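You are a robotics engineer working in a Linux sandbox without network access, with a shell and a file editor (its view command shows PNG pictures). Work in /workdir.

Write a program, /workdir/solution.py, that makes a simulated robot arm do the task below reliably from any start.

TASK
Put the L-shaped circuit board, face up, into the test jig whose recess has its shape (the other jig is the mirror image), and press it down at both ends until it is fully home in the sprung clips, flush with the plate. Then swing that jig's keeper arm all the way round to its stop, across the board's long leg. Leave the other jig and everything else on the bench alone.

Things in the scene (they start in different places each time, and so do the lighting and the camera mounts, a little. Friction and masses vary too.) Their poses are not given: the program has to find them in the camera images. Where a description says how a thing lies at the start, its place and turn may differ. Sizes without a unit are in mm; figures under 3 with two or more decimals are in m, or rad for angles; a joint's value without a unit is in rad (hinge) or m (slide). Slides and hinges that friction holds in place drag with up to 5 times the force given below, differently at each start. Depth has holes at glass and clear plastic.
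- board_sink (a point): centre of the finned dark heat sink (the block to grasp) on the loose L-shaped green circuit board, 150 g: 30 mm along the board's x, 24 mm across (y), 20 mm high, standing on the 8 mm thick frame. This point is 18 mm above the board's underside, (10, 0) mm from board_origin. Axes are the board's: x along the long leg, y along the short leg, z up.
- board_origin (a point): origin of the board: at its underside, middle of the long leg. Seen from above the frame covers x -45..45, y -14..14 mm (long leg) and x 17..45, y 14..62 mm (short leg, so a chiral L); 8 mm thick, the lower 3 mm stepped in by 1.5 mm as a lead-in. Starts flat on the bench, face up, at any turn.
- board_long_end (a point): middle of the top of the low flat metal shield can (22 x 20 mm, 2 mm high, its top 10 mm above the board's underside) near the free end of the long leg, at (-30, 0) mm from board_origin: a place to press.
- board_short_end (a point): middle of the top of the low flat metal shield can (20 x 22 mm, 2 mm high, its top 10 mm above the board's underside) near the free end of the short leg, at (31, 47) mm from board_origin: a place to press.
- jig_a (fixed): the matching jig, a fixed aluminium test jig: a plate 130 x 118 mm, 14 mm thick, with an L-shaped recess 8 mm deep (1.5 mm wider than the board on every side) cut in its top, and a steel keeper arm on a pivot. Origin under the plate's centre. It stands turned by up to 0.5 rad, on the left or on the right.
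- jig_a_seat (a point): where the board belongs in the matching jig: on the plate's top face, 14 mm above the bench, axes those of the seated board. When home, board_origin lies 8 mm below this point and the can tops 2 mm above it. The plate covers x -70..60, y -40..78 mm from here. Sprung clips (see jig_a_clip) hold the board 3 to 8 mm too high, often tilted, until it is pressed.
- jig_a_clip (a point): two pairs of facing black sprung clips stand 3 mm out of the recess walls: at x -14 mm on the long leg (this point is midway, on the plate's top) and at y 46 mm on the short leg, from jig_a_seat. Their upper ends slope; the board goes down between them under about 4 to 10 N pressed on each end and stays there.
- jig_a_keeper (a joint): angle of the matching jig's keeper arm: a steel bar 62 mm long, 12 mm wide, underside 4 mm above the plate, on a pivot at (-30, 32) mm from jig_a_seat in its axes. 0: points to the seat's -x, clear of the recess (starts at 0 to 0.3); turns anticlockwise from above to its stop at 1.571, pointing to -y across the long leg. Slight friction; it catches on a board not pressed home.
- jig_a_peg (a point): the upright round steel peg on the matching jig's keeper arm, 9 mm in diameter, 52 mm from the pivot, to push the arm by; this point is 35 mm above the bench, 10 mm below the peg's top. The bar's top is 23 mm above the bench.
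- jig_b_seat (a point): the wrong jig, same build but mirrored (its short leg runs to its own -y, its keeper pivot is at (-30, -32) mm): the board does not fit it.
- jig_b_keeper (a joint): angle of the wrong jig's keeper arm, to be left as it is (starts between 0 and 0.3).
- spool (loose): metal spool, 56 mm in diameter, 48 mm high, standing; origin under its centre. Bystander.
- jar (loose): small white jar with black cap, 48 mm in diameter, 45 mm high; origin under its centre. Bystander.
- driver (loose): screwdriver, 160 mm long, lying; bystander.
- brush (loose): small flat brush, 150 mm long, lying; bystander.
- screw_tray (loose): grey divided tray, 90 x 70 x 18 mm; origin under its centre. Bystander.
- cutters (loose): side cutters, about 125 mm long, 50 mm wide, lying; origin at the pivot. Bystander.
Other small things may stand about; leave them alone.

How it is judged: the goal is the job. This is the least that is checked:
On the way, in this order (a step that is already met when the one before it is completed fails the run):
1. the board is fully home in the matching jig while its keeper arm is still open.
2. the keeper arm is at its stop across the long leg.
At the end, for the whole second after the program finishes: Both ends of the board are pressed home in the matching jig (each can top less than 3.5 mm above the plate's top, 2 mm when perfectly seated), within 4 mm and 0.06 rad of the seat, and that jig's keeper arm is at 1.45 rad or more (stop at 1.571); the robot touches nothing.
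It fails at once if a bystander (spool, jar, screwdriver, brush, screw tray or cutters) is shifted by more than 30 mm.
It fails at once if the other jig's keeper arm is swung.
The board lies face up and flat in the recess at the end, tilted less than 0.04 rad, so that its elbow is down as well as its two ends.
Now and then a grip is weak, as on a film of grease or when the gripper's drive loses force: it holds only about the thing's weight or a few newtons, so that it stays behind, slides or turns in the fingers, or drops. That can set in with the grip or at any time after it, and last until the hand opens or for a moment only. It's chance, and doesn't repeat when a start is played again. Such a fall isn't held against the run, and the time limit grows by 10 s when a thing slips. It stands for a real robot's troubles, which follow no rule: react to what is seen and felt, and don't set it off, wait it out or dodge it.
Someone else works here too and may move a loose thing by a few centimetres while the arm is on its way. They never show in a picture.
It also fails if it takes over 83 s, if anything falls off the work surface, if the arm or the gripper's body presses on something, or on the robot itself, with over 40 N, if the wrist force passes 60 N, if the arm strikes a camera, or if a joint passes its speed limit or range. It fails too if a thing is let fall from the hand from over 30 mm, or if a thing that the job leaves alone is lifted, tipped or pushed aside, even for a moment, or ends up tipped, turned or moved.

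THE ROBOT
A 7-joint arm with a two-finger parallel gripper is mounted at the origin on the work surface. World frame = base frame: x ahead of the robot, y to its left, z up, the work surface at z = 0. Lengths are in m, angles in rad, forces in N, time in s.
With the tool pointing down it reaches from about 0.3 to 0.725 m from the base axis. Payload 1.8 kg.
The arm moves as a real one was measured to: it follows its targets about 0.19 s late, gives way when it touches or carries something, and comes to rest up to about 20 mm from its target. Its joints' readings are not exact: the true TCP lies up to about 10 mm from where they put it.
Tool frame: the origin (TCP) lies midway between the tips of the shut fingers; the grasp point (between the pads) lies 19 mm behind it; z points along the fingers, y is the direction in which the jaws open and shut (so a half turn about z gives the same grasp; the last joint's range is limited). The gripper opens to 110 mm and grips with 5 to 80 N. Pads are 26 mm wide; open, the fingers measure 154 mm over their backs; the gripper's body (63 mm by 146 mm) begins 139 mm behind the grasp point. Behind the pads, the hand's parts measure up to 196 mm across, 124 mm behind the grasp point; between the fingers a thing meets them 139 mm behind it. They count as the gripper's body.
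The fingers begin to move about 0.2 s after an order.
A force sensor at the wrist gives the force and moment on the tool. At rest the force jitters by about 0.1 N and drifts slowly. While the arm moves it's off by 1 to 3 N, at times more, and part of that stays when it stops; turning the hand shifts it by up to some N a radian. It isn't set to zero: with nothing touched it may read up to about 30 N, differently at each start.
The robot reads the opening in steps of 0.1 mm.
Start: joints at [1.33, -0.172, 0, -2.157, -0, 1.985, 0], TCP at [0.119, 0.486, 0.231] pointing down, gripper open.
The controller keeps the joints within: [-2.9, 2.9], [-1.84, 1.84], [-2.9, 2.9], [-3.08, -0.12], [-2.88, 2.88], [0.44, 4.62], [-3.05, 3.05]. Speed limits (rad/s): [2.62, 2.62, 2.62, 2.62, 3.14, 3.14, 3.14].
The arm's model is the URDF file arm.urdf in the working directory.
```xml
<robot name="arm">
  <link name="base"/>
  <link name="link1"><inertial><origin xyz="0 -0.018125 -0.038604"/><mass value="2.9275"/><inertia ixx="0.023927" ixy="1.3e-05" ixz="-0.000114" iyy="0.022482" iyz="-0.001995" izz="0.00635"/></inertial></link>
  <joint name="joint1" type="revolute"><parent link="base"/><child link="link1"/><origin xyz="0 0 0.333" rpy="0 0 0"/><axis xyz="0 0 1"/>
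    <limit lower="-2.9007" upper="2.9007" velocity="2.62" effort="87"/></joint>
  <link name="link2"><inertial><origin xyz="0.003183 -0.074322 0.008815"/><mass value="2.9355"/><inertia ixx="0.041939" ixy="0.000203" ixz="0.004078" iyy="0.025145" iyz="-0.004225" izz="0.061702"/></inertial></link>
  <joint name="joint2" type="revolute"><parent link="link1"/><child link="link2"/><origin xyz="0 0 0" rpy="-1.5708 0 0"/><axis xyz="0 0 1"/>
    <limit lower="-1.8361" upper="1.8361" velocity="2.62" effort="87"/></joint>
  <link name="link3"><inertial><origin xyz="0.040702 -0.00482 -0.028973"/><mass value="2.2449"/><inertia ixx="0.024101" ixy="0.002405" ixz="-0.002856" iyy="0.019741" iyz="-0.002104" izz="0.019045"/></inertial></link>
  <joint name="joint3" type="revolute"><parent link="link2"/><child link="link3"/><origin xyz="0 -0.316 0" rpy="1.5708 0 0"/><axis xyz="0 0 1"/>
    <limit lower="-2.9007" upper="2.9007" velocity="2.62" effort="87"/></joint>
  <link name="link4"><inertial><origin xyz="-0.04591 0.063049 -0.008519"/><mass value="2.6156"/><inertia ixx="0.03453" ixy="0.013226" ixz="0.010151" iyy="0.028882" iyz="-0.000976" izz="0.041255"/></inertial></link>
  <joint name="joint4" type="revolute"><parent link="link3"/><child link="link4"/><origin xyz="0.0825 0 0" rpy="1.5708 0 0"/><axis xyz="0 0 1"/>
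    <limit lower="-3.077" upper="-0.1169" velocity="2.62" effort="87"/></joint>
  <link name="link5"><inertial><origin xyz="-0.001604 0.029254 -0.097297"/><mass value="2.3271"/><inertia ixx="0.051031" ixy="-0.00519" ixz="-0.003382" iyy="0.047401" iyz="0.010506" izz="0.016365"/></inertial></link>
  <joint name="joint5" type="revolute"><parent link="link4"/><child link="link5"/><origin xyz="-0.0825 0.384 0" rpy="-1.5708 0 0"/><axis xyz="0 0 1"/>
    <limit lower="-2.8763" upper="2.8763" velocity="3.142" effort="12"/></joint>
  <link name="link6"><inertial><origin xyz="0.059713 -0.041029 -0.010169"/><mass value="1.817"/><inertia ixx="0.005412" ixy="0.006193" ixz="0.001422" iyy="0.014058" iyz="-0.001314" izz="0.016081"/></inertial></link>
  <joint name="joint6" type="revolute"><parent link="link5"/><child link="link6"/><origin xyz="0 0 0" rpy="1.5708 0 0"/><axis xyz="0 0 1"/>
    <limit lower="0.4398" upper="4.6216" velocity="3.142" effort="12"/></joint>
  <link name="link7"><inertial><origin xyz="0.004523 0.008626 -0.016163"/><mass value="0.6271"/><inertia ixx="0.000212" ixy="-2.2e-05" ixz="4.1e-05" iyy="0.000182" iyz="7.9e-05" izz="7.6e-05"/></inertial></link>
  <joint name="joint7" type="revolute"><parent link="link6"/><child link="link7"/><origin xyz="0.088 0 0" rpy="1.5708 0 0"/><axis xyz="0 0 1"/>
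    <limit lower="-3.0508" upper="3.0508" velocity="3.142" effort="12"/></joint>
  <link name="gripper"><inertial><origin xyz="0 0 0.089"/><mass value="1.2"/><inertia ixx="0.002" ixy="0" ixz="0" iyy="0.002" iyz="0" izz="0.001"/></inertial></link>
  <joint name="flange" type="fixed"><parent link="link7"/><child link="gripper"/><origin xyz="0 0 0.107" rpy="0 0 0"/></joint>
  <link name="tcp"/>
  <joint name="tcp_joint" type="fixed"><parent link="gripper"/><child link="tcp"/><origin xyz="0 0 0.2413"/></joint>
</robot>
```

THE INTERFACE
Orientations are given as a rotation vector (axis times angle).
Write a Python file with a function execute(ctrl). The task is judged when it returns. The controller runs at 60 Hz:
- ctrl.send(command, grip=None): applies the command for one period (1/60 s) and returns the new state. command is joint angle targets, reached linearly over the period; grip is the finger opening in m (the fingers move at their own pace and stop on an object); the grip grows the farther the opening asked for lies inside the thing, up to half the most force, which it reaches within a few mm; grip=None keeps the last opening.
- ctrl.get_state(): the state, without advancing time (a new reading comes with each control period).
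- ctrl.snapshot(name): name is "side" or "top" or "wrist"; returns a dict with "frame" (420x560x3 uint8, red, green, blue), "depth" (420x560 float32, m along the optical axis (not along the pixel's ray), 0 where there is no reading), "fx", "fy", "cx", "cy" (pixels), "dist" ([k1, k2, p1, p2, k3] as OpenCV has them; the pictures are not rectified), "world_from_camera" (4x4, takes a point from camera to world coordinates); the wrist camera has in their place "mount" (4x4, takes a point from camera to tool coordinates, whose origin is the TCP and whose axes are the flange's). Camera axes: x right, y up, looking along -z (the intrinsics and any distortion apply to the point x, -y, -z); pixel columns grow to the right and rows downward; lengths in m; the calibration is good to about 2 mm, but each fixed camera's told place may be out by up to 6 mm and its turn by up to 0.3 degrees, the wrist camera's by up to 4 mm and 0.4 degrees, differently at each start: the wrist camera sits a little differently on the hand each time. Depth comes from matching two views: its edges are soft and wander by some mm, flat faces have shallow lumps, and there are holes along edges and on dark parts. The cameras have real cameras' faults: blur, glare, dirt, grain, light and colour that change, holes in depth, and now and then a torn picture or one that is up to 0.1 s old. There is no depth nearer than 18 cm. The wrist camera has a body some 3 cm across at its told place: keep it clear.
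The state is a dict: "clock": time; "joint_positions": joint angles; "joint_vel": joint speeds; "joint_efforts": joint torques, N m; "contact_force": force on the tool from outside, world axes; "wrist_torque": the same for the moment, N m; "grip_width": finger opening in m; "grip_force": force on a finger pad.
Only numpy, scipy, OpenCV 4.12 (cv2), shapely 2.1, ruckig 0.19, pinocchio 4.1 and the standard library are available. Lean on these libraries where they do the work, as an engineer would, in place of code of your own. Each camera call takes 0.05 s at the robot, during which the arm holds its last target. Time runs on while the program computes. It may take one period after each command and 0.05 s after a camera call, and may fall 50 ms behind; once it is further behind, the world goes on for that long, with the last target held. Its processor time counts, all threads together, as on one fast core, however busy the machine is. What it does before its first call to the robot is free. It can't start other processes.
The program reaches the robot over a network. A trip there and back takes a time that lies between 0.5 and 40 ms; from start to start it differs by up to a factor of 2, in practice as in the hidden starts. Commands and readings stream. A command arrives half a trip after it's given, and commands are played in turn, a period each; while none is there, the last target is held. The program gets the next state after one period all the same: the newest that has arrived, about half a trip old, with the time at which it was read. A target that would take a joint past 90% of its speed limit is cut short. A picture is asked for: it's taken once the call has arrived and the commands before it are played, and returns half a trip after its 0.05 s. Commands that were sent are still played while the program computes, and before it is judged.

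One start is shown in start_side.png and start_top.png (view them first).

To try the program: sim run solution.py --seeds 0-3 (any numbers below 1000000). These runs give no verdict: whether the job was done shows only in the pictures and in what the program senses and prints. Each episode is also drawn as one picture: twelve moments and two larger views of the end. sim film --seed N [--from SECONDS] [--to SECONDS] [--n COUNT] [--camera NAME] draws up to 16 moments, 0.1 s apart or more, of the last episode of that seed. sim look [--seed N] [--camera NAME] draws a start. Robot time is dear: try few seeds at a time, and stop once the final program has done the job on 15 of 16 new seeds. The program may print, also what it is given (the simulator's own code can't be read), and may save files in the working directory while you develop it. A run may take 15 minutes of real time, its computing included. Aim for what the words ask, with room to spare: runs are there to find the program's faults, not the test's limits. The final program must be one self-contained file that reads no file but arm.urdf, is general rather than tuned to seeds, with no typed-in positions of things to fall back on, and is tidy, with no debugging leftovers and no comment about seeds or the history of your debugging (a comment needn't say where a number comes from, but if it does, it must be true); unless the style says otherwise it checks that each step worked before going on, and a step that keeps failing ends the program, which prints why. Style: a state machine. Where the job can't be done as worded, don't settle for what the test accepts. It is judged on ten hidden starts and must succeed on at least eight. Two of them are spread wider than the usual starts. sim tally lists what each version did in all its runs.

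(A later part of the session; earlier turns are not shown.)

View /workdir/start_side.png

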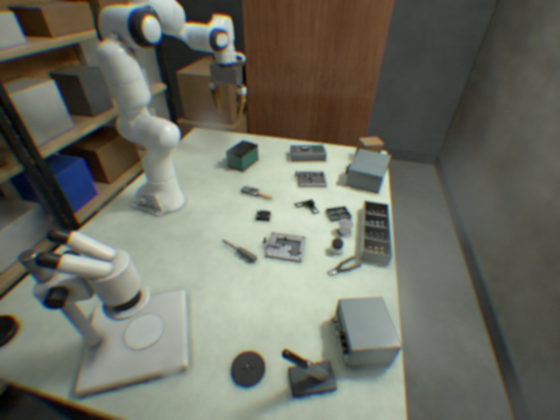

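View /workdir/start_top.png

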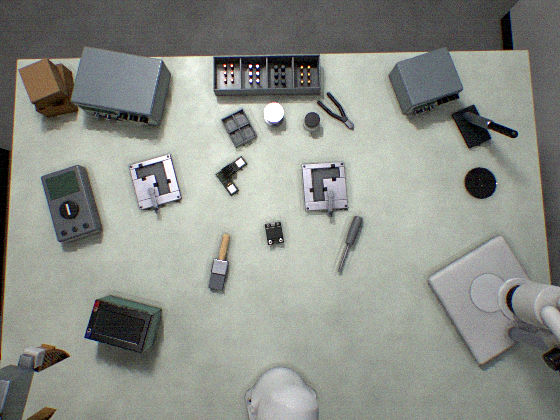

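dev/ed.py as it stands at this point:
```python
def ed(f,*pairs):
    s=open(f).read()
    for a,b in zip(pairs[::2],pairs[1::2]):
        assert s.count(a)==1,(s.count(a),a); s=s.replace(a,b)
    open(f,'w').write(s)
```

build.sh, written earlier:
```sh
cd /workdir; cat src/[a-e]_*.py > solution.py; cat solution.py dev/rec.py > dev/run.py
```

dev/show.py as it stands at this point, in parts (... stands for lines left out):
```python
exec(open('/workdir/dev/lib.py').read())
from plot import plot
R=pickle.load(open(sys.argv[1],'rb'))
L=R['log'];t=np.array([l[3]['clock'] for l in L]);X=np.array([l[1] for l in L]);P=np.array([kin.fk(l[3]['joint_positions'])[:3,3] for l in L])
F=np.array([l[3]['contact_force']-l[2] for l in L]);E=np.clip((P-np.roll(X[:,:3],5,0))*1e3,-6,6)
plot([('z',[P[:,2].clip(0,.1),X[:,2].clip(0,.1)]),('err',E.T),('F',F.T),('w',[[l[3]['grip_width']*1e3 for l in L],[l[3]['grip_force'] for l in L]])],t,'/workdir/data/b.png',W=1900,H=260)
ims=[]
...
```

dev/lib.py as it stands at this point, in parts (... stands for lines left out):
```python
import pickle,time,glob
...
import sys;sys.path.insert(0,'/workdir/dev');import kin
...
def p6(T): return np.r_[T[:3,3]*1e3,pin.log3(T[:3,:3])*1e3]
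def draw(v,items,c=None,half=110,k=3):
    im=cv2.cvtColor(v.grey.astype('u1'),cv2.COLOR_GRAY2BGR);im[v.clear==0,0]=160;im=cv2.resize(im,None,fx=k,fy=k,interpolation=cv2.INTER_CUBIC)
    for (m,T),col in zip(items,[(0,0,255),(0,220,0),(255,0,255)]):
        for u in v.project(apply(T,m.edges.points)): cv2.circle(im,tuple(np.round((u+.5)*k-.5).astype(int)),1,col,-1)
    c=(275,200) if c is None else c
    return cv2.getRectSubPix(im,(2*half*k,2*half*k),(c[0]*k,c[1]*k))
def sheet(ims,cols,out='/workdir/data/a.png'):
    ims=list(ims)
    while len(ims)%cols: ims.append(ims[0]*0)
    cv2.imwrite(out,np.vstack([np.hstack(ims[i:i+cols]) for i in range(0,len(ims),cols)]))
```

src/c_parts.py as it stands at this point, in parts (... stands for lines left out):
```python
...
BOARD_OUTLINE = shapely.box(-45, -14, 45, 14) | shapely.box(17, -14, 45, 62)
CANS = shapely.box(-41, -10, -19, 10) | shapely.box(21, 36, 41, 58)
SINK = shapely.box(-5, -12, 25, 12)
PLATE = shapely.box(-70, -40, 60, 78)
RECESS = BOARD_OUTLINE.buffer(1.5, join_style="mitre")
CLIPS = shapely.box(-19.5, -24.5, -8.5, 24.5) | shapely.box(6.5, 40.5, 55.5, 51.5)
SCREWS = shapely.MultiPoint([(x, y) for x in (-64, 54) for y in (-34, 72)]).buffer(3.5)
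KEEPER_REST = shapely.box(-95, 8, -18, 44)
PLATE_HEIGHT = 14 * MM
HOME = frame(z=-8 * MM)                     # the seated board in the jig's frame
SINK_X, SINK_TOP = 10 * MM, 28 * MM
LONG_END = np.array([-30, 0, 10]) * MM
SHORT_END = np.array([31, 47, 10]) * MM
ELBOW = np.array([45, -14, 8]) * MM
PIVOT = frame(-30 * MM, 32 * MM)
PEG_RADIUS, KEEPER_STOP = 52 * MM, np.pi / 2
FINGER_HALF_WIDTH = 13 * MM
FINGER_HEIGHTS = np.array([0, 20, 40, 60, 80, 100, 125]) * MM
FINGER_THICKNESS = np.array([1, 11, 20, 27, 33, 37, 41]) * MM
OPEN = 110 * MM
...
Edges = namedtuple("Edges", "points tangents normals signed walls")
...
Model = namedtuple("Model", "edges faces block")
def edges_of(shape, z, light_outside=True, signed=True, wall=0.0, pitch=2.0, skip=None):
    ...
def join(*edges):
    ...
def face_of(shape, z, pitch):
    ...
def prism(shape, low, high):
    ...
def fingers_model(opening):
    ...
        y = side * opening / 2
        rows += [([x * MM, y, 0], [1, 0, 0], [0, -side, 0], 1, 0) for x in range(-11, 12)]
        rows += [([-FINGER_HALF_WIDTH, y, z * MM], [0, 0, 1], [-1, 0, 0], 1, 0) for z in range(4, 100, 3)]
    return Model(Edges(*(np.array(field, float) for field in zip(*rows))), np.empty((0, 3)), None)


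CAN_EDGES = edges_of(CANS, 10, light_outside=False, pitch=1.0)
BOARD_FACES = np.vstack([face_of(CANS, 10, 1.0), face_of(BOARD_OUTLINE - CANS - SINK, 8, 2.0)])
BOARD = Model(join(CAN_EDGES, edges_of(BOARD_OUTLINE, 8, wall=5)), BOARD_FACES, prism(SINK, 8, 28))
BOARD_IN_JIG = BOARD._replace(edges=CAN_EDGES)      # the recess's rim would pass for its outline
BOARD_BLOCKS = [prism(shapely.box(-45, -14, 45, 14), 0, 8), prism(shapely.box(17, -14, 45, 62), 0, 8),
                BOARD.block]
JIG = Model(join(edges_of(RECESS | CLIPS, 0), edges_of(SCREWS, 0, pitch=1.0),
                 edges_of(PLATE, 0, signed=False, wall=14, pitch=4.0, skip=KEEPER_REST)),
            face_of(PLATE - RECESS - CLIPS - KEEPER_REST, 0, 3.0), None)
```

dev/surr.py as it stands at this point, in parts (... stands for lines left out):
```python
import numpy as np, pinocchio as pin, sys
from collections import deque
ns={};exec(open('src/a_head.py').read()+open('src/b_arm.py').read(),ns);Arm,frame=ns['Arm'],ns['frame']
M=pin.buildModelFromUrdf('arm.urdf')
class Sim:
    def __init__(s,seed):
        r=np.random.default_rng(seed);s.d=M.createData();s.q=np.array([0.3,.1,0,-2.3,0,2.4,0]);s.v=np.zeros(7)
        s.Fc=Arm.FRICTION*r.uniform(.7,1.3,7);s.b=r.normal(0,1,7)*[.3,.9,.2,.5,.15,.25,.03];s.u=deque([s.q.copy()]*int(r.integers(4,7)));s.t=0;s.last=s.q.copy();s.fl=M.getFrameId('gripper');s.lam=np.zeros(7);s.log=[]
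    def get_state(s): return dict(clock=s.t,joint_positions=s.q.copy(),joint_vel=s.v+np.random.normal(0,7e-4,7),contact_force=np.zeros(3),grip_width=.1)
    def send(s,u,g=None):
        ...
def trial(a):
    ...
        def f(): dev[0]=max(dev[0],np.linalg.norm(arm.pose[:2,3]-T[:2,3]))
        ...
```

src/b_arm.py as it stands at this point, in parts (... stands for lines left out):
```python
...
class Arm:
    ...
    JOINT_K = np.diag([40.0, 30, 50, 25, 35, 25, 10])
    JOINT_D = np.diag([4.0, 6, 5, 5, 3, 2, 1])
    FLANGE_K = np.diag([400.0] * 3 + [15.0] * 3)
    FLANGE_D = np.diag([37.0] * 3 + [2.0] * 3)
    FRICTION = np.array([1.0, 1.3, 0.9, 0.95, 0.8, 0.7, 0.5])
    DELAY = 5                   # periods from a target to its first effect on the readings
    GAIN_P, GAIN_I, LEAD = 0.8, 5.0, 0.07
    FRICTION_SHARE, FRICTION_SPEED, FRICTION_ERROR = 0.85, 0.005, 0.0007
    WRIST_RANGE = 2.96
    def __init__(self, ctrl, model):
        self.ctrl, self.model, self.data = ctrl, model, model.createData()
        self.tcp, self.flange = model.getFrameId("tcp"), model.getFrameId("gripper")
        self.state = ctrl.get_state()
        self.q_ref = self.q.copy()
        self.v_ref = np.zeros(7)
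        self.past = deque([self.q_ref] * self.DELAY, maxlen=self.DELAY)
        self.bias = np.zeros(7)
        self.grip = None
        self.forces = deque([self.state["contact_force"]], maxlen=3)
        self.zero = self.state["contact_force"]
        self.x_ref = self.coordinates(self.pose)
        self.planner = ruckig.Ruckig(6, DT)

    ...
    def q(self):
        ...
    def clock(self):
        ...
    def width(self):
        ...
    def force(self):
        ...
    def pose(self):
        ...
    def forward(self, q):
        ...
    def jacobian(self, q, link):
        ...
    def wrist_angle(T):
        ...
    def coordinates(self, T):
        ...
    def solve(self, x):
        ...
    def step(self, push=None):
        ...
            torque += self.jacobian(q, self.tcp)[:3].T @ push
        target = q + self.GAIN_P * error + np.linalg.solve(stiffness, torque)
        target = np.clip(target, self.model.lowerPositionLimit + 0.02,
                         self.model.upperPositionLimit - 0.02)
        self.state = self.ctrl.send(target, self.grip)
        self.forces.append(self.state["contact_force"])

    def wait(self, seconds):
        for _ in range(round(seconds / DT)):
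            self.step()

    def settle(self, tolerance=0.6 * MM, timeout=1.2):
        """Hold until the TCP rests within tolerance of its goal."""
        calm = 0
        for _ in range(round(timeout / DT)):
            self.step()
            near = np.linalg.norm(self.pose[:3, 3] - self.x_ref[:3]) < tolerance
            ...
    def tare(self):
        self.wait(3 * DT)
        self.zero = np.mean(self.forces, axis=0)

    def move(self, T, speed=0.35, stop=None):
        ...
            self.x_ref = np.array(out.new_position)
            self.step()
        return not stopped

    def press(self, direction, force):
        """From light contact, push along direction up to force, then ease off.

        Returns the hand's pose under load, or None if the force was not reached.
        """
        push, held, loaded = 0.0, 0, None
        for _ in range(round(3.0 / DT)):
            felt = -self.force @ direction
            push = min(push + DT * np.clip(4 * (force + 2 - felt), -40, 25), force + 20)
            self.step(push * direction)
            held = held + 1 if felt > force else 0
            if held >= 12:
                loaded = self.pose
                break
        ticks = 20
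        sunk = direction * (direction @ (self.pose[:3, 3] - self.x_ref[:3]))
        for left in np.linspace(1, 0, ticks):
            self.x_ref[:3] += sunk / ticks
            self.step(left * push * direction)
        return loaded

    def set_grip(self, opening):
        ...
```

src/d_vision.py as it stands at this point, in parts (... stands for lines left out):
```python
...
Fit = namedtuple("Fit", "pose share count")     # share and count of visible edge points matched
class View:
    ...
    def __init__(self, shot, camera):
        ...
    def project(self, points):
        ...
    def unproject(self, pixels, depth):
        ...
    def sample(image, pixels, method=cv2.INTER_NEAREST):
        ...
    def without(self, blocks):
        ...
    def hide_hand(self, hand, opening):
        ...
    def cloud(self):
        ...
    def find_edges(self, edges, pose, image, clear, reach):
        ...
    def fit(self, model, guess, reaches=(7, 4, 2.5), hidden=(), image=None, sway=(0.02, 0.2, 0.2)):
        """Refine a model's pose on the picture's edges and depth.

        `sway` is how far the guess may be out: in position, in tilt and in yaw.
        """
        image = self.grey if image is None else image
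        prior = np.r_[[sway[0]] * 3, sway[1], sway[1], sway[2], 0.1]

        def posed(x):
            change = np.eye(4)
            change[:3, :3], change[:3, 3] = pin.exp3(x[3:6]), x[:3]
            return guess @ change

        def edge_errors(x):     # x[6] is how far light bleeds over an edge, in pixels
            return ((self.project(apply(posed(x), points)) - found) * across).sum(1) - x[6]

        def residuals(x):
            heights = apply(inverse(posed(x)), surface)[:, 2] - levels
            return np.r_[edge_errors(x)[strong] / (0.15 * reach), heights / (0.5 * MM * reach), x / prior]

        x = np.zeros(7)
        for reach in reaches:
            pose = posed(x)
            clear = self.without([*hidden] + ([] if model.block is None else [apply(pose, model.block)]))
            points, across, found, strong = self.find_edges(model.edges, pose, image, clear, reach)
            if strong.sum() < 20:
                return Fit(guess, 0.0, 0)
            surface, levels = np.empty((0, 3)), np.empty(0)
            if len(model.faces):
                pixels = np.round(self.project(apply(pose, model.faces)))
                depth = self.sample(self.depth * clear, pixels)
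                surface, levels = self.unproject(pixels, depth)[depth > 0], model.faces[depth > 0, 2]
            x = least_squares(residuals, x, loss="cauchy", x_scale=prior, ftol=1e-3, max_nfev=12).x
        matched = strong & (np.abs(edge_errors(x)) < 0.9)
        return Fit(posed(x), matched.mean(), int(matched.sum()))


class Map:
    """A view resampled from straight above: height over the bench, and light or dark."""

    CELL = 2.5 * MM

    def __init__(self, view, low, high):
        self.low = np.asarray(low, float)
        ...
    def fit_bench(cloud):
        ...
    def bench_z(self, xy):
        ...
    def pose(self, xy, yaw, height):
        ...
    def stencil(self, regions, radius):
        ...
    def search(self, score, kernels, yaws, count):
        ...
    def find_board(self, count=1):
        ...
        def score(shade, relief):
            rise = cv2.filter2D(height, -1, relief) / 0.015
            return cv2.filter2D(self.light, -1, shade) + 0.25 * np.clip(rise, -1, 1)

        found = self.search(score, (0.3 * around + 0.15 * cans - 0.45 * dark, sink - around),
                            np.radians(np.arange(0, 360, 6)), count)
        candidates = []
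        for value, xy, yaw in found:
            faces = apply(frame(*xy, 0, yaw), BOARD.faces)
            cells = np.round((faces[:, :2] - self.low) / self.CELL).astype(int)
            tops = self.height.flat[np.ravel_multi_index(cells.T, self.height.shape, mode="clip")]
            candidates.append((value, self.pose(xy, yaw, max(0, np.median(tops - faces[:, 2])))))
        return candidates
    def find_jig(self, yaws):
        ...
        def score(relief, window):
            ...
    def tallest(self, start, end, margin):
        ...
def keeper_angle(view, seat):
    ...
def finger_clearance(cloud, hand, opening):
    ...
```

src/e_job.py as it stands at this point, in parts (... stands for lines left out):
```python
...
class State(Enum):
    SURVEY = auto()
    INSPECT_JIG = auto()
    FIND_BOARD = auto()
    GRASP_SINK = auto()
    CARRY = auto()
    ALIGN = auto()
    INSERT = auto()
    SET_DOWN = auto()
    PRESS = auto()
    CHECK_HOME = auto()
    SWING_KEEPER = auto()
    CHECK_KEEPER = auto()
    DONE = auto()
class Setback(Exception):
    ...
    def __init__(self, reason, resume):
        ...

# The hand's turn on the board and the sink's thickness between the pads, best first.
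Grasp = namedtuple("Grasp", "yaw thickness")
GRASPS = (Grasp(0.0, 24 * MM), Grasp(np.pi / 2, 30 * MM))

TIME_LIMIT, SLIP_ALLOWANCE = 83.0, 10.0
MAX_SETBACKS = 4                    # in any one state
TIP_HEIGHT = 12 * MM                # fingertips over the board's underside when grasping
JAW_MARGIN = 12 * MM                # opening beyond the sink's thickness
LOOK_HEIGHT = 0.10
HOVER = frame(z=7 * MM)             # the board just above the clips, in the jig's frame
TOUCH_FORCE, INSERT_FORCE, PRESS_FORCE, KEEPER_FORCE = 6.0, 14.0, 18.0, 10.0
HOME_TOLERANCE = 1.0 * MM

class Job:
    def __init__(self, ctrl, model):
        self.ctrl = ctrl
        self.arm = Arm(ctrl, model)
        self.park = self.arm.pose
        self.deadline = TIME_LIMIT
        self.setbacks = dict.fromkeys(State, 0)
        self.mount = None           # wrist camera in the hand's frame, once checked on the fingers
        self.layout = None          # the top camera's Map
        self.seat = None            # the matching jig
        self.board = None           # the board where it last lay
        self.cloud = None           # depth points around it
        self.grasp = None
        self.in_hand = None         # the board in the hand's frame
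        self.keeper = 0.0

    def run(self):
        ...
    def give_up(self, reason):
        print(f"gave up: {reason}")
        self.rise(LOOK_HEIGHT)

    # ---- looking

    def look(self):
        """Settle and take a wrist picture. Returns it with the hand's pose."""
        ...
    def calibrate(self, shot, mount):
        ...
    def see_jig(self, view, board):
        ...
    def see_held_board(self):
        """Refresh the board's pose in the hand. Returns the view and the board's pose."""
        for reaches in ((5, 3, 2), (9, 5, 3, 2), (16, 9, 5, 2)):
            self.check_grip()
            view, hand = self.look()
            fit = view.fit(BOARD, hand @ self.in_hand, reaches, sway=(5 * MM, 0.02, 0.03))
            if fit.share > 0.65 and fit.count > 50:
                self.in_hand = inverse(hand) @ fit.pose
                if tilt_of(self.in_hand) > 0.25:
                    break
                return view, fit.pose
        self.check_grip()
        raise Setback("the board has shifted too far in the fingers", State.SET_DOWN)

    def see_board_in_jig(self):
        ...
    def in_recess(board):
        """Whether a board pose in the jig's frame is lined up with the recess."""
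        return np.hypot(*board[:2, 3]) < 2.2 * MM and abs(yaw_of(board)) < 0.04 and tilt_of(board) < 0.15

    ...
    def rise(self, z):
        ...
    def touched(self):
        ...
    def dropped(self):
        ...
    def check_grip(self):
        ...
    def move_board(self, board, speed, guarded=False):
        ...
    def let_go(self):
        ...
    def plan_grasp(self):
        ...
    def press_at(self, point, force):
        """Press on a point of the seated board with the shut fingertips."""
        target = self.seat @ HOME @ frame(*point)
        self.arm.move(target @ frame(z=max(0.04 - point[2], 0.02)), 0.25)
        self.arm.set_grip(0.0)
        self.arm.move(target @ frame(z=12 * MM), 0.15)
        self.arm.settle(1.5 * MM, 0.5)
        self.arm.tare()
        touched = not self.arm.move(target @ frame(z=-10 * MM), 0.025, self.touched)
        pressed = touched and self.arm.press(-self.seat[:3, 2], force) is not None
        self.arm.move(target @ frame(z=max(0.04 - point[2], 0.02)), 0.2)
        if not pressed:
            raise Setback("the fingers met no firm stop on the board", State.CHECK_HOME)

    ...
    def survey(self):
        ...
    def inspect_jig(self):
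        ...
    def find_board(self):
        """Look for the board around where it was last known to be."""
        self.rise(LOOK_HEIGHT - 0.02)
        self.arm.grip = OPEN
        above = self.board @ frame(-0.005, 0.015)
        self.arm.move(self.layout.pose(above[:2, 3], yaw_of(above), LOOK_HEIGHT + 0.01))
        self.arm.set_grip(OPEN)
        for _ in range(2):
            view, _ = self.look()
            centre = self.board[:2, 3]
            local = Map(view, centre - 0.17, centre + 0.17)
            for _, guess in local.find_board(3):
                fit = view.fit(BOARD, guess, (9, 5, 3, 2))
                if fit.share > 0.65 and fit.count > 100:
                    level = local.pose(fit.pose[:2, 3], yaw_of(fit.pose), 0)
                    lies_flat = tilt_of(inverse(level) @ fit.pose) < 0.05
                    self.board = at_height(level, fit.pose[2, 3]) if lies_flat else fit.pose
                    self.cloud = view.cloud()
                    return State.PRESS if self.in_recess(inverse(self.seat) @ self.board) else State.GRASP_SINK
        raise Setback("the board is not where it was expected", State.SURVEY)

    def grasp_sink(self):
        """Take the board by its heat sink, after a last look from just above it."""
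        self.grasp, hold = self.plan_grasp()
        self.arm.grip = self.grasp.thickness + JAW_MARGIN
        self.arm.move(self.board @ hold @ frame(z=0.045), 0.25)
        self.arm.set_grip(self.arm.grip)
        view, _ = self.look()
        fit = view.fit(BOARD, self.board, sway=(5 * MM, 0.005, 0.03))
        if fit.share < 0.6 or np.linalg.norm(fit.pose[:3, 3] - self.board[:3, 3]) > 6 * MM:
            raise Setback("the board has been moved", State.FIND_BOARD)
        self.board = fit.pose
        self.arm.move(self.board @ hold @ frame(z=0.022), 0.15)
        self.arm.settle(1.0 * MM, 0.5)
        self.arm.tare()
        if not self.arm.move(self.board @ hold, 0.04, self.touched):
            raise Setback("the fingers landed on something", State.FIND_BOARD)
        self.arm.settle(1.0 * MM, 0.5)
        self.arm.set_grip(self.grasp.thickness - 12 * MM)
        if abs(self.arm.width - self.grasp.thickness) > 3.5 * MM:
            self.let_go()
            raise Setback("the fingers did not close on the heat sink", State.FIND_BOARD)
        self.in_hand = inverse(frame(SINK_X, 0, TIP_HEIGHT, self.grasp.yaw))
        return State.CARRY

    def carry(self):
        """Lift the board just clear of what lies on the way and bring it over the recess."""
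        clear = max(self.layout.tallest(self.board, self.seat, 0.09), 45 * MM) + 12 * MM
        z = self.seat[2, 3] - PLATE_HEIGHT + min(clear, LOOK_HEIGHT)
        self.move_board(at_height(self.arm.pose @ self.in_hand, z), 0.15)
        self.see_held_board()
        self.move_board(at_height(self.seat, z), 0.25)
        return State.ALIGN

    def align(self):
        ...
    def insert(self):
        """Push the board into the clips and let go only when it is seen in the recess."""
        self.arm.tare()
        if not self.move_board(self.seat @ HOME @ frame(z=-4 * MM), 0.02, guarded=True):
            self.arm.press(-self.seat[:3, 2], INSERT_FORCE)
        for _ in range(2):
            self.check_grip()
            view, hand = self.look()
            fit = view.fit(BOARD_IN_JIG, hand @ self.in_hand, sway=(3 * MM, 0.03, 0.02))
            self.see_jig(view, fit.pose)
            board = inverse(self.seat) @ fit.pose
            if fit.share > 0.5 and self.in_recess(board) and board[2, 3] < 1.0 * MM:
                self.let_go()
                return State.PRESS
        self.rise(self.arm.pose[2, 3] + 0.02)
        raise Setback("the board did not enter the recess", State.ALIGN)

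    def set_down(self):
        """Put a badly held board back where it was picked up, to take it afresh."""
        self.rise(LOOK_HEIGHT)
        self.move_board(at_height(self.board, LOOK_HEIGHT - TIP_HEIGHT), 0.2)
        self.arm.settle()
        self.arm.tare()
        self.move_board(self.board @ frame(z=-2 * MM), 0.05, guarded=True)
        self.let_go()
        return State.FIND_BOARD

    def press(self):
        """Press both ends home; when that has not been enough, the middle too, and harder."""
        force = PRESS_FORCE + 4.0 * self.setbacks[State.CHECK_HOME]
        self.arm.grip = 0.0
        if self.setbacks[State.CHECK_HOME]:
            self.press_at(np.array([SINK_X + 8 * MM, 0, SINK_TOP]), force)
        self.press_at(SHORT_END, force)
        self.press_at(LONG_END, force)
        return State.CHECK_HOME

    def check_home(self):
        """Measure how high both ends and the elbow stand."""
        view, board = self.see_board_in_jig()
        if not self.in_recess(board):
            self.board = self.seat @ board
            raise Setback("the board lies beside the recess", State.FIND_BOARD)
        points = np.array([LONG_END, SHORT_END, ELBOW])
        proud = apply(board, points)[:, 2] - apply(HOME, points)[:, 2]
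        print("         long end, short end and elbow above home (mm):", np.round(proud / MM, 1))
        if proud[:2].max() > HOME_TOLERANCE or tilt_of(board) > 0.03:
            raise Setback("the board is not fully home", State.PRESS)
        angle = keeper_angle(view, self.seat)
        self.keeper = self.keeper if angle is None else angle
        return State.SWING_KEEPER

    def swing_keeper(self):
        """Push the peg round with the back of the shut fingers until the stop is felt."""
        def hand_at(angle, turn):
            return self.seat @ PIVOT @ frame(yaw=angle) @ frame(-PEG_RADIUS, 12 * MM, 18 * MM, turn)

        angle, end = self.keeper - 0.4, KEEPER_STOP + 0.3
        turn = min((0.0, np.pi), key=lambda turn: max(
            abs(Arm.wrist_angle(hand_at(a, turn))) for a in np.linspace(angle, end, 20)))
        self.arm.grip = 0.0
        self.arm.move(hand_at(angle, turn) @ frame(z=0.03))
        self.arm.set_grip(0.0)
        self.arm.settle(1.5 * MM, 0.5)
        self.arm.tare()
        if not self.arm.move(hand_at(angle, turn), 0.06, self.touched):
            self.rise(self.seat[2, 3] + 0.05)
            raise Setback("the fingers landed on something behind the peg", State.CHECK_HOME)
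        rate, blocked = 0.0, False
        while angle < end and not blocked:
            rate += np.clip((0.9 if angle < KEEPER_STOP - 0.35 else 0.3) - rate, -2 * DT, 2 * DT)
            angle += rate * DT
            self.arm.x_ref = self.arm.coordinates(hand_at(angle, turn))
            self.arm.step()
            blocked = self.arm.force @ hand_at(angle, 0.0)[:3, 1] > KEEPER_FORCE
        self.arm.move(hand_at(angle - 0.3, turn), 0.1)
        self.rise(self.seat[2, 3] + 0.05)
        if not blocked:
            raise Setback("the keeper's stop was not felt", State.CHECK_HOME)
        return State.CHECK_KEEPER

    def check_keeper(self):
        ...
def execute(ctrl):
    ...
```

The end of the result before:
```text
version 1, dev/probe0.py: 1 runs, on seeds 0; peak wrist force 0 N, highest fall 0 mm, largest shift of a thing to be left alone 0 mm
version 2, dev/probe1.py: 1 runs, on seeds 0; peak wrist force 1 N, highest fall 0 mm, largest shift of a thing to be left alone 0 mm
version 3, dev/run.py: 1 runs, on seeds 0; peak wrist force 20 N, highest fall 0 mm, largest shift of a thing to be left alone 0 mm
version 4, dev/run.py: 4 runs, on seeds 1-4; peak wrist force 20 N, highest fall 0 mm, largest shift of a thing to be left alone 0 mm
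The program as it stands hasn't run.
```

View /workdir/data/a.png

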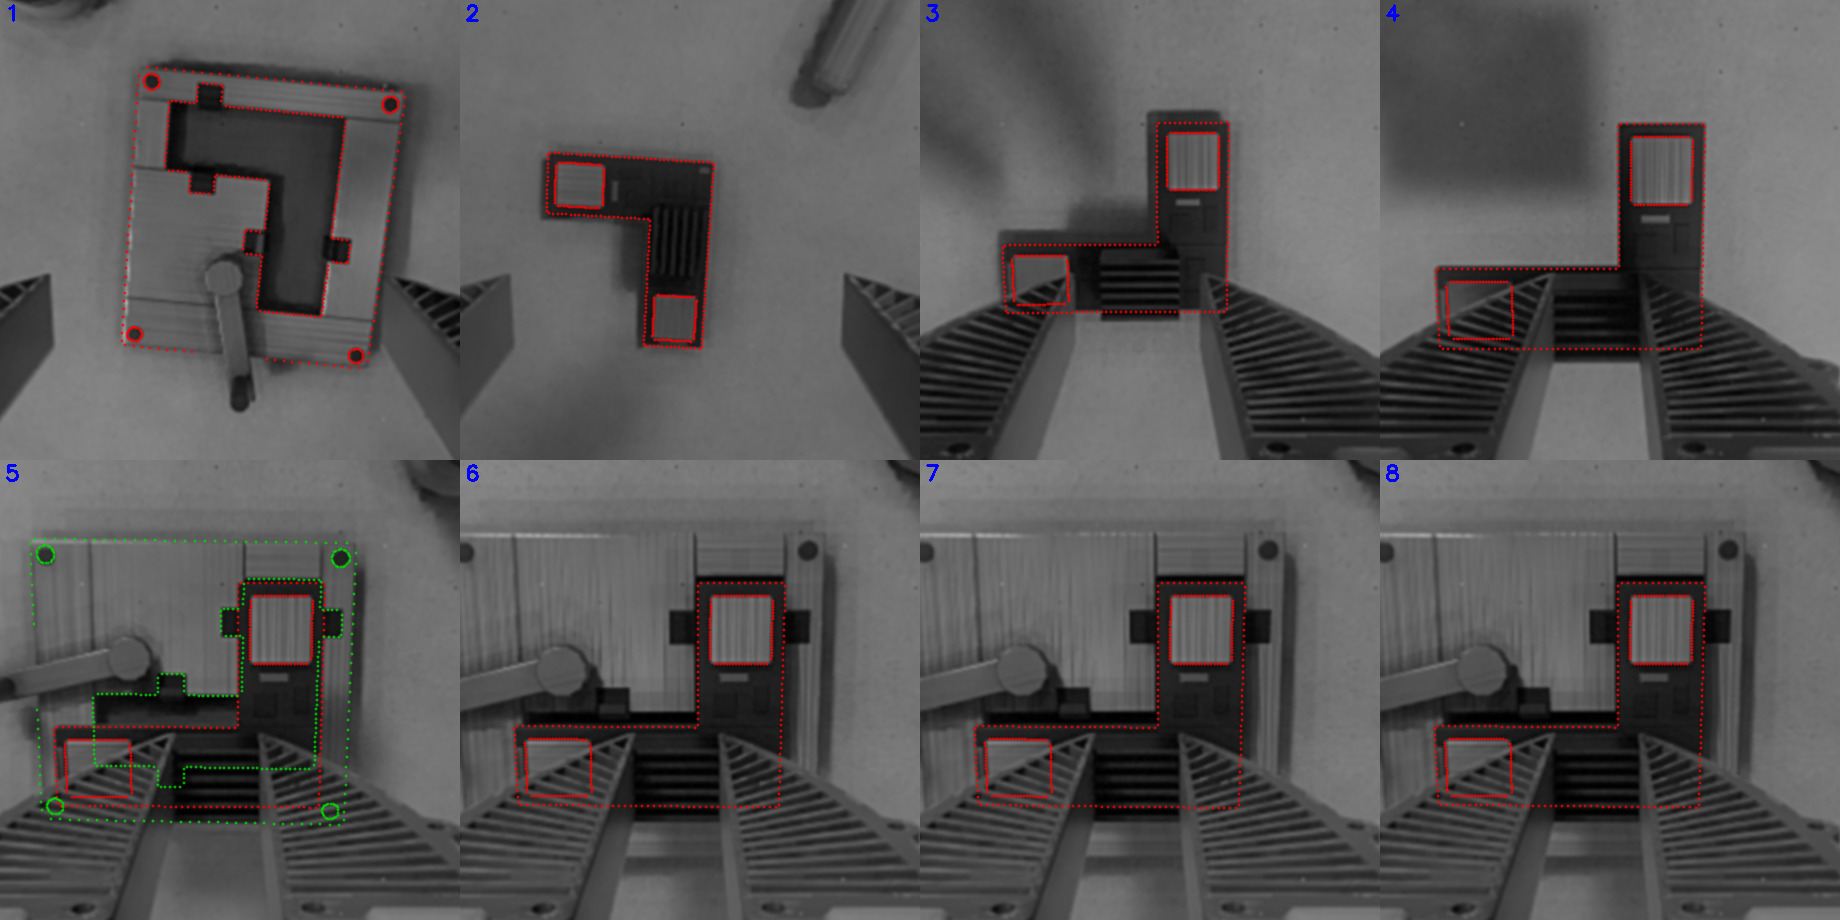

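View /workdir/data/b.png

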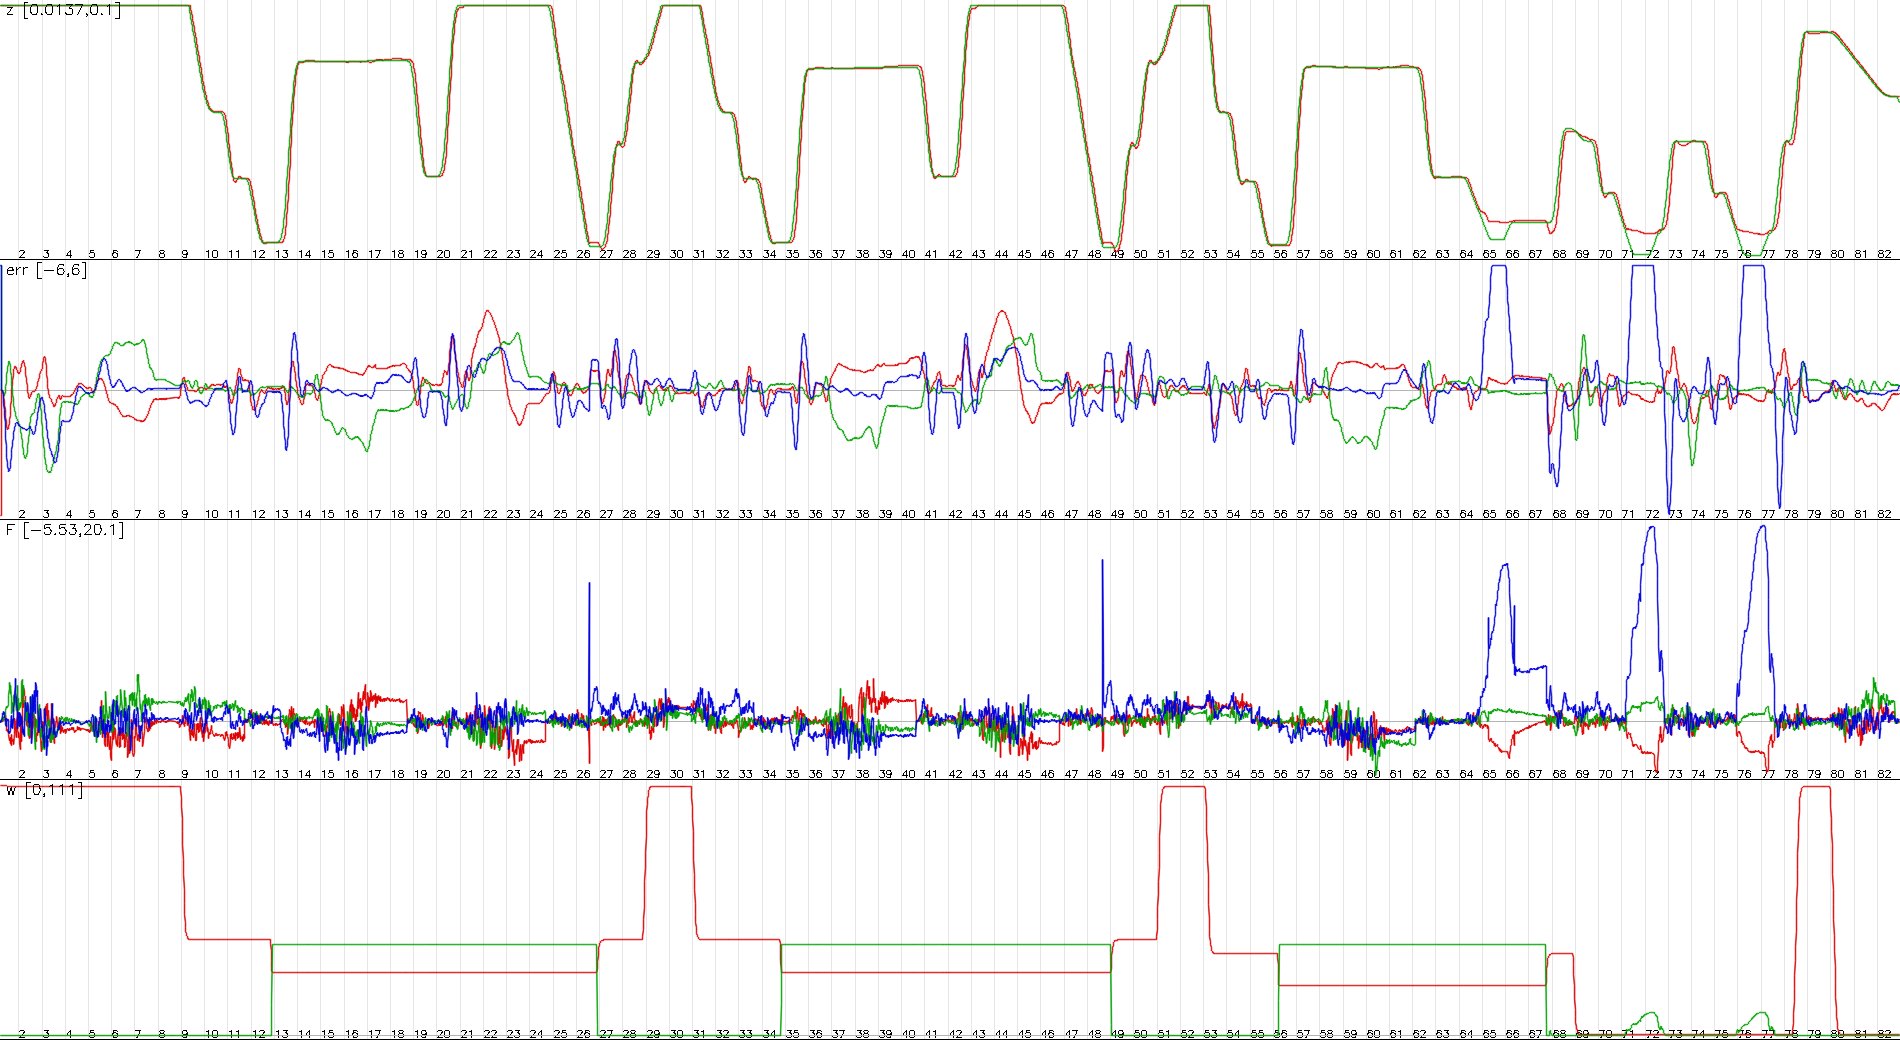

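```bash
cd /workdir; cat > dev/chips.py <<'E'
exec(open('/workdir/dev/lib.py').read())
S=np.zeros((200,200));N=S.copy();G=S.copy();NG=S.copy()
for fn in glob.glob('data/r*.pkl'):
    R=pickle.load(open(fn,'rb'))
    for f in R['fits']:
        if f['name']=='BOARD' and f['share']>.8:
            v=View(R['pics'][f['pic']][1],f['camera']@np.diag([1,-1,-1,1.]));v.clear=np.unpackbits(f['clear']).reshape(420,560)
            p=apply(inverse(f['pose']),v.cloud())*1e3;m=(abs(p[:,0])<49)&(p[:,1]>-20)&(p[:,1]<70)&(p[:,2]>5)&(p[:,2]<14);p=p[m]
            i=((p[:,0]+50)*2).astype(int),((p[:,1]+25)*2).astype(int);np.add.at(S,i,p[:,2]);np.add.at(N,i,1)
H=(S/np.maximum(N,1)).T[::-1]
im=cv2.resize(cv2.applyColorMap(np.clip((H-7)/4*255,0,255).astype('u1'),cv2.COLORMAP_TURBO),None,fx=5,fy=5,interpolation=cv2.INTER_NEAREST)
for x in range(-40,50,10): cv2.line(im,((x+50)*10,0),((x+50)*10,1000),(255,255,255));cv2.putText(im,str(x),((x+50)*10,15),0,.5,(255,255,255))
for y in range(-20,70,10): cv2.line(im,(0,1000-(y+25)*10),(1000,1000-(y+25)*10),(255,255,255));cv2.putText(im,str(y),(0,1000-(y+25)*10),0,.5,(255,255,255))
cv2.imwrite('data/a.png',im)
E
python dev/chips.py
```

View /workdir/data/a.png

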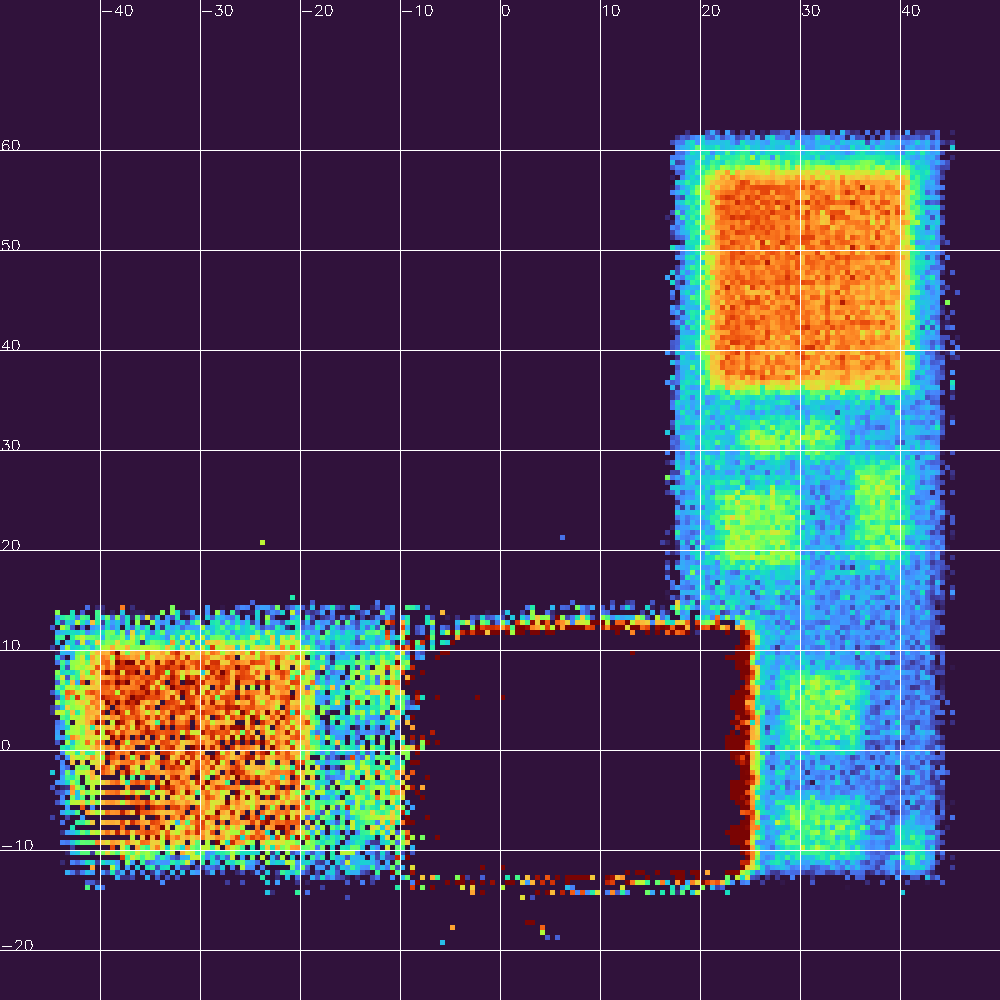

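```bash
cd /workdir; python - <<'E'
import sys;sys.path.insert(0,'dev');from ed import ed
ed('src/c_parts.py',"BOARD_FACES = np.vstack([face_of(CANS, 10, 1.0), face_of(BOARD_OUTLINE - CANS - SINK, 8, 2.0)])",
"# Chips 1 mm high cover about half of the 8 mm frame, hence 8.5.\nBOARD_FACES = np.vstack([face_of(CANS, 10, 1.0), face_of(BOARD_OUTLINE - CANS - SINK, 8.5, 2.0)])")
ed('src/b_arm.py',"        self.bias = np.zeros(7)\n","        self.bias, self.free_bias = np.zeros(7), np.zeros(7)\n",
'''        self.wait(3 * DT)
        self.zero = np.mean(self.forces, axis=0)
''','''        """Note the force reading and the integrator while nothing is touched."""
        for _ in range(self.forces.maxlen):
            self.step()
        self.zero, self.free_bias = np.mean(self.forces, axis=0), self.bias.copy()
''','''    def wait(self, seconds):
        for _ in range(round(seconds / DT)):
            self.step()

''','',
"            self.x_ref[:3] += sunk / ticks\n","            self.x_ref[:3] += sunk / ticks\n            self.bias += 0.2 * (self.free_bias - self.bias)\n",
'''        Returns the hand's pose under load, or None if the force was not reached.
''','''        Returns whether the force was reached and held.
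''',"push, held, loaded = 0.0, 0, None","push, held, hold = 0.0, 0, 12",'''            if held >= 12:
                loaded = self.pose
''','''            if held >= hold:
''',"        return loaded\n","        return held >= hold\n")
ed('src/d_vision.py','''            return np.r_[edge_errors(x)[strong] / (0.15 * reach), heights / (0.5 * MM * reach), x / prior]
''','''            errors = np.r_[edge_errors(x)[strong] / (0.15 * reach), heights / (0.5 * MM * reach)]
            return np.r_[errors, x / prior]

        def loss(squares):      # Cauchy on the measurements, plain squares on the prior
            rho = np.array([np.log1p(squares), 1 / (1 + squares), -1 / (1 + squares) ** 2])
            rho[0, -7:], rho[1, -7:], rho[2, -7:] = squares[-7:], 1, 0
            return rho
''','loss="cauchy"','loss=loss',
'''        return Fit(posed(x), matched.mean(), int(matched.sum()))
''','''        return Fit(posed(x), matched.mean(), int(matched.sum()))

    def fit_board(self, guess, reaches, sway):
        """The board's pose, or None. Over dark ground its outline is lost and the cans must do."""
        for model, share, count in ((BOARD, 0.75, 100), (BOARD_CANS, 0.75, 60)):
            fit = self.fit(model, guess, reaches, sway=sway)
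            if fit.share > share and fit.count > count:
                return fit.pose
        return None
''','''            candidates.append((value, self.pose(xy, yaw, max(0, np.median(tops - faces[:, 2])))))
''','''            terms = np.c_[BOARD.faces[:, :2], np.ones(len(faces))]
            plane = least_squares(lambda p: terms @ p + faces[:, 2] - tops, np.zeros(3),
                                  loss="soft_l1", f_scale=MM, max_nfev=15).x
            pose = self.pose(xy, yaw, max(0, plane[2]))
            if np.hypot(*plane[:2]) > 0.1:      # it leans on something
                pose[:3, :3] = pose[:3, :3] @ pin.exp3(np.arctan([plane[1], -plane[0], 0]))
            candidates.append((value, pose))
''')
ed('src/c_parts.py',"BOARD_IN_JIG = BOARD._replace(edges=CAN_EDGES)      # the recess's rim would pass for its outline","BOARD_CANS = BOARD._replace(edges=CAN_EDGES)        # in the jig, whose rim would pass for the outline")
s=open('src/e_job.py').read().replace('BOARD_IN_JIG','BOARD_CANS');open('src/e_job.py','w').write(s)
ed('src/e_job.py','''            fit = view.fit(BOARD, hand @ self.in_hand, reaches, sway=(5 * MM, 0.02, 0.03))
            if fit.share > 0.65 and fit.count > 50:
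                self.in_hand = inverse(hand) @ fit.pose
                if tilt_of(self.in_hand) > 0.25:
                    break
                return view, fit.pose
''','''            board = view.fit_board(hand @ self.in_hand, reaches, (10 * MM, tilt, 0.03))
            if board is not None:
                self.in_hand = inverse(hand) @ board
                if tilt_of(self.in_hand) > 0.35:
                    break
                return view, board
''',"for reaches in ((5, 3, 2), (9, 5, 3, 2), (16, 9, 5, 2)):","for reaches, tilt in (((5, 3, 2), 0.02), ((9, 5, 3, 2), 0.1), ((20, 12, 6, 3, 2), 0.5)):",
'''        return np.hypot(*board[:2, 3]) < 2.2 * MM and abs(yaw_of(board)) < 0.04 and tilt_of(board) < 0.15
''','''        slack = 3.5 * MM if board[2, 3] < HOME[2, 3] + 2.5 * MM else 2.2 * MM   # that low, the walls hold it
        return np.hypot(*board[:2, 3]) < slack and abs(yaw_of(board)) < 0.045 and tilt_of(board) < 0.15
''',
"self.arm.press(-self.seat[:3, 2], force) is not None","self.arm.press(-self.seat[:3, 2], force)",
'''                fit = view.fit(BOARD, guess, (9, 5, 3, 2))
                if fit.share > 0.65 and fit.count > 100:
                    level = local.pose(fit.pose[:2, 3], yaw_of(fit.pose), 0)
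                    lies_flat = tilt_of(inverse(level) @ fit.pose) < 0.05
                    self.board = at_height(level, fit.pose[2, 3]) if lies_flat else fit.pose
                    self.cloud = view.cloud()
                    return State.PRESS if self.in_recess(inverse(self.seat) @ self.board) else State.GRASP_SINK
''','''                board = view.fit_board(guess, (9, 5, 3, 2), (0.02, 0.2, 0.2))
                if board is None:
                    continue
                level = local.pose(board[:2, 3], yaw_of(board), 0)
                lies_flat = tilt_of(inverse(level) @ board) < 0.04
                self.board = at_height(level, board[2, 3]) if lies_flat else board
                self.cloud = view.cloud()
                if self.presses < MAX_PRESSES and self.in_recess(inverse(self.seat) @ board):
                    return State.PRESS
                return State.GRASP_SINK
''','''        fit = view.fit(BOARD, self.board, sway=(5 * MM, 0.005, 0.03))
        if fit.share < 0.6 or np.linalg.norm(fit.pose[:3, 3] - self.board[:3, 3]) > 6 * MM:
            raise Setback("the board has been moved", State.FIND_BOARD)
        self.board = fit.pose
''','''        board = view.fit_board(self.board, (8, 4, 2.5), (5 * MM, 0.002, 0.03))
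        if board is None or np.linalg.norm(board[:3, 3] - self.board[:3, 3]) > 6 * MM:
            raise Setback("the board has been moved", State.FIND_BOARD)
        self.board = board
''','''        z = self.seat[2, 3] - PLATE_HEIGHT + min(clear, LOOK_HEIGHT)
        self.move_board(at_height(self.arm.pose @ self.in_hand, z), 0.15)
        self.see_held_board()
        self.move_board(at_height(self.seat, z), 0.25)
''','''        self.carry_z = self.seat[2, 3] - PLATE_HEIGHT + min(clear, LOOK_HEIGHT)
        self.move_board(at_height(self.arm.pose @ self.in_hand, self.carry_z), 0.15)
        self.see_held_board()
        if tilt_of(self.in_hand) > 0.12 or self.in_hand[2, 3] < -TIP_HEIGHT - 6 * MM:
            raise Setback("the board has slid in the fingers", State.SET_DOWN)
        self.move_board(at_height(self.seat, self.carry_z), 0.25)
''','''        self.rise(LOOK_HEIGHT)
        self.move_board(at_height(self.board, LOOK_HEIGHT - TIP_HEIGHT), 0.2)
        self.arm.settle()
        self.arm.tare()
        self.move_board(self.board @ frame(z=-2 * MM), 0.05, guarded=True)
''','''        self.rise(self.carry_z + TIP_HEIGHT + 0.01)
        self.move_board(at_height(self.board, self.carry_z + 0.01), 0.25)
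        self.arm.settle(1.5 * MM, 0.5)
        self.arm.tare()
        self.move_board(self.board @ frame(z=-4 * MM), 0.05, guarded=True)
''','''                self.let_go()
                return State.PRESS
''','''                self.let_go()
                self.presses = 0
                return State.PRESS
''','''        force = PRESS_FORCE + 4.0 * self.setbacks[State.CHECK_HOME]
        self.arm.grip = 0.0
        if self.setbacks[State.CHECK_HOME]:
''','''        force = PRESS_FORCE + 8.0 * self.presses
        self.presses += 1
        self.arm.grip = 0.0
        if self.presses > 1:
''','''        if not self.in_recess(board):
            self.board = self.seat @ board
''','''        self.board = self.seat @ board
        if not self.in_recess(board):
''','''            raise Setback("the board is not fully home", State.PRESS)''','''            raise Setback("the board is not fully home",
                          State.PRESS if self.presses < MAX_PRESSES else State.FIND_BOARD)''',
"TIP_HEIGHT = 12 * MM ","MAX_PRESSES = 2                     # rounds of pressing before the board is taken out again\nTIP_HEIGHT = 12 * MM ",
"        self.keeper = 0.0\n","        self.carry_z = None\n        self.presses = 0\n        self.keeper = 0.0\n",
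'''        turn = min((0.0, np.pi), key=lambda turn: max(
            abs(Arm.wrist_angle(hand_at(a, turn))) for a in np.linspace(angle, end, 20)))
''','''        wrist = max(abs(Arm.wrist_angle(hand_at(a, 0.0))) for a in np.linspace(angle, end, 20))
        turn = 0.0 if wrist < Arm.WRIST_RANGE else np.pi
''')
E
sed -i 's/BOARD_IN_JIG/BOARD_CANS/' dev/*.py; sh dev/build.sh
cat > dev/replay.py <<'E'
exec(open('/workdir/dev/lib.py').read())
for fn in sys.argv[1:]:
    R=pickle.load(open(fn,'rb'));s=R['pics'][0][1];v=View(s,s['world_from_camera']);m=Map(v,(.25,-.55),(.8,.55))
    B=m.find_board(2);ys=np.radians(np.arange(-54,55,6));sc,J=m.find_jig(ys)
    o=Map(v,(.25,-.55),(.8,0)) if J[1,3]>0 else Map(v,(.25,0),(.8,.55))
    print(fn,'board %.2f %.2f'%(B[0][0],B[1][0]),p6(B[0][1]),'jig %.2f %.2f'%(sc,o.find_jig(ys)[0]),p6(J)[[0,1,5]])
    for i,(n,s,st) in enumerate(R['pics']):
        if n=='wrist' and st['grip_width']>.105:
            v=View(s,HAND_DOWN@s['mount']);f=v.fit(fingers_model(st['grip_width']),np.eye(4),(9,4,2.5),image=v.blue,sway=(4*MM,.002,.005));print('   fing',i,'%.2f'%f.share,p6(f.pose))
    last=None
    for f in R['fits']:
        if f['name']=='CANS' and R['pics'][f['pic']][2]['grip_width']>.1:
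            v=View(R['pics'][f['pic']][1],f['camera']@np.diag([1,-1,-1,1.]));v.clear=np.unpackbits(f['clear']).reshape(420,560)
            print('   home',p6(inverse(f['guess'])@v.fit(BOARD_CANS,f['guess'],sway=(5*MM,.05,.03)).pose))
E
python dev/replay.py data/r*.pkl
```

```text
data/r38544.pkl board 1.01 0.67 [ 675.    -25.      6.94    1.27   -1.33 2199.11] jig 0.81 0.55 [ 482.5  300.  -523.6]
   fing 1 1.00 [-1.65 -0.54  2.33  5.34 -0.27  6.22]
   fing 2 0.97 [-1.51 -0.5   2.08  4.13 -2.27  9.23]
   fing 8 1.00 [-1.59 -0.54  2.21  5.08 -0.8   6.72]
   fing 9 0.99 [-1.57 -0.51  2.33  5.06 -0.55  6.88]
   home [ 0.81  0.66 -0.14 -0.69  0.69  7.61]
data/r63484.pkl board 0.97 0.73 [  495.     105.       0.48    -0.55     7.52 -2827.42] jig 0.79 0.51 [ 642.5 -222.5  523.6]
   fing 1 0.85 [-0.88  3.72 -0.75  2.8   0.79 20.82]
   fing 2 1.00 [-1.46  3.03  1.92 -2.92  4.49  2.16]
   fing 9 1.00 [-1.45  3.03  1.91 -2.62  3.78  1.71]
   fing 16 1.00 [-1.48  3.03  1.91 -2.58  3.96  1.58]
   fing 22 1.00 [-0.99  2.96  2.09  1.84  1.12  7.06]
   home [ 1.17 -0.49 -0.04  1.22 -0.64  5.32]
data/r74044.pkl board 1.03 0.83 [ 637.5   130.     -6.     -0.97    1.07 -942.48] jig 0.78 0.48 [ 610.    312.5  -418.88]
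   fing 1 1.00 [ 1.67  0.34 -1.9  -2.94 -0.21  2.32]
   fing 2 1.00 [ 2.26  0.3  -2.05 -0.38 -0.31  3.45]
   fing 8 0.99 [ 1.76  0.31 -2.07 -0.98  0.51  1.62]
   fing 9 1.00 [ 1.9   0.31 -1.93 -0.03  1.69  4.97]
   home [ 0.56  0.71 -0.1  -2.76 -2.56  2.93]
data/r77778.pkl board 0.94 0.76 [  567.5    -32.5      1.33     5.04     0.05 -2932.15] jig 0.82 0.57 [ 670.    245.   -418.88]
   fing 1 1.00 [-2.27 -0.63  0.62 -0.77  0.44 -2.43]
   fing 2 0.96 [-2.24 -0.58  0.57 -5.16  1.61 -8.6 ]
   fing 8 1.00 [-2.27 -0.63  0.53 -0.55 -0.03 -2.52]
   fing 9 0.98 [-1.96 -0.6   0.43 -2.67 -2.52  2.35]
   home [ 0.75  0.56 -0.14  0.82 -0.76  1.39]
data/r8075.pkl board 0.99 0.77 [495.   -97.5    6.26  -3.22   1.32 733.04] jig 0.81 0.66 [ 560.   -307.5   104.72]
   fing 1 0.99 [0.23 0.44 2.85 0.73 6.57 0.06]
   fing 2 0.96 [ 0.05  0.42  2.74  1.89  0.6  -0.25]
   fing 8 0.91 [ 0.16  0.41  2.68  2.88  2.   -0.57]
   fing 9 1.00 [ 0.19  0.37  2.73  6.03  3.15 -2.21]
   home [ 0.67 -0.34  0.03 -1.42  1.86 -8.54]
```

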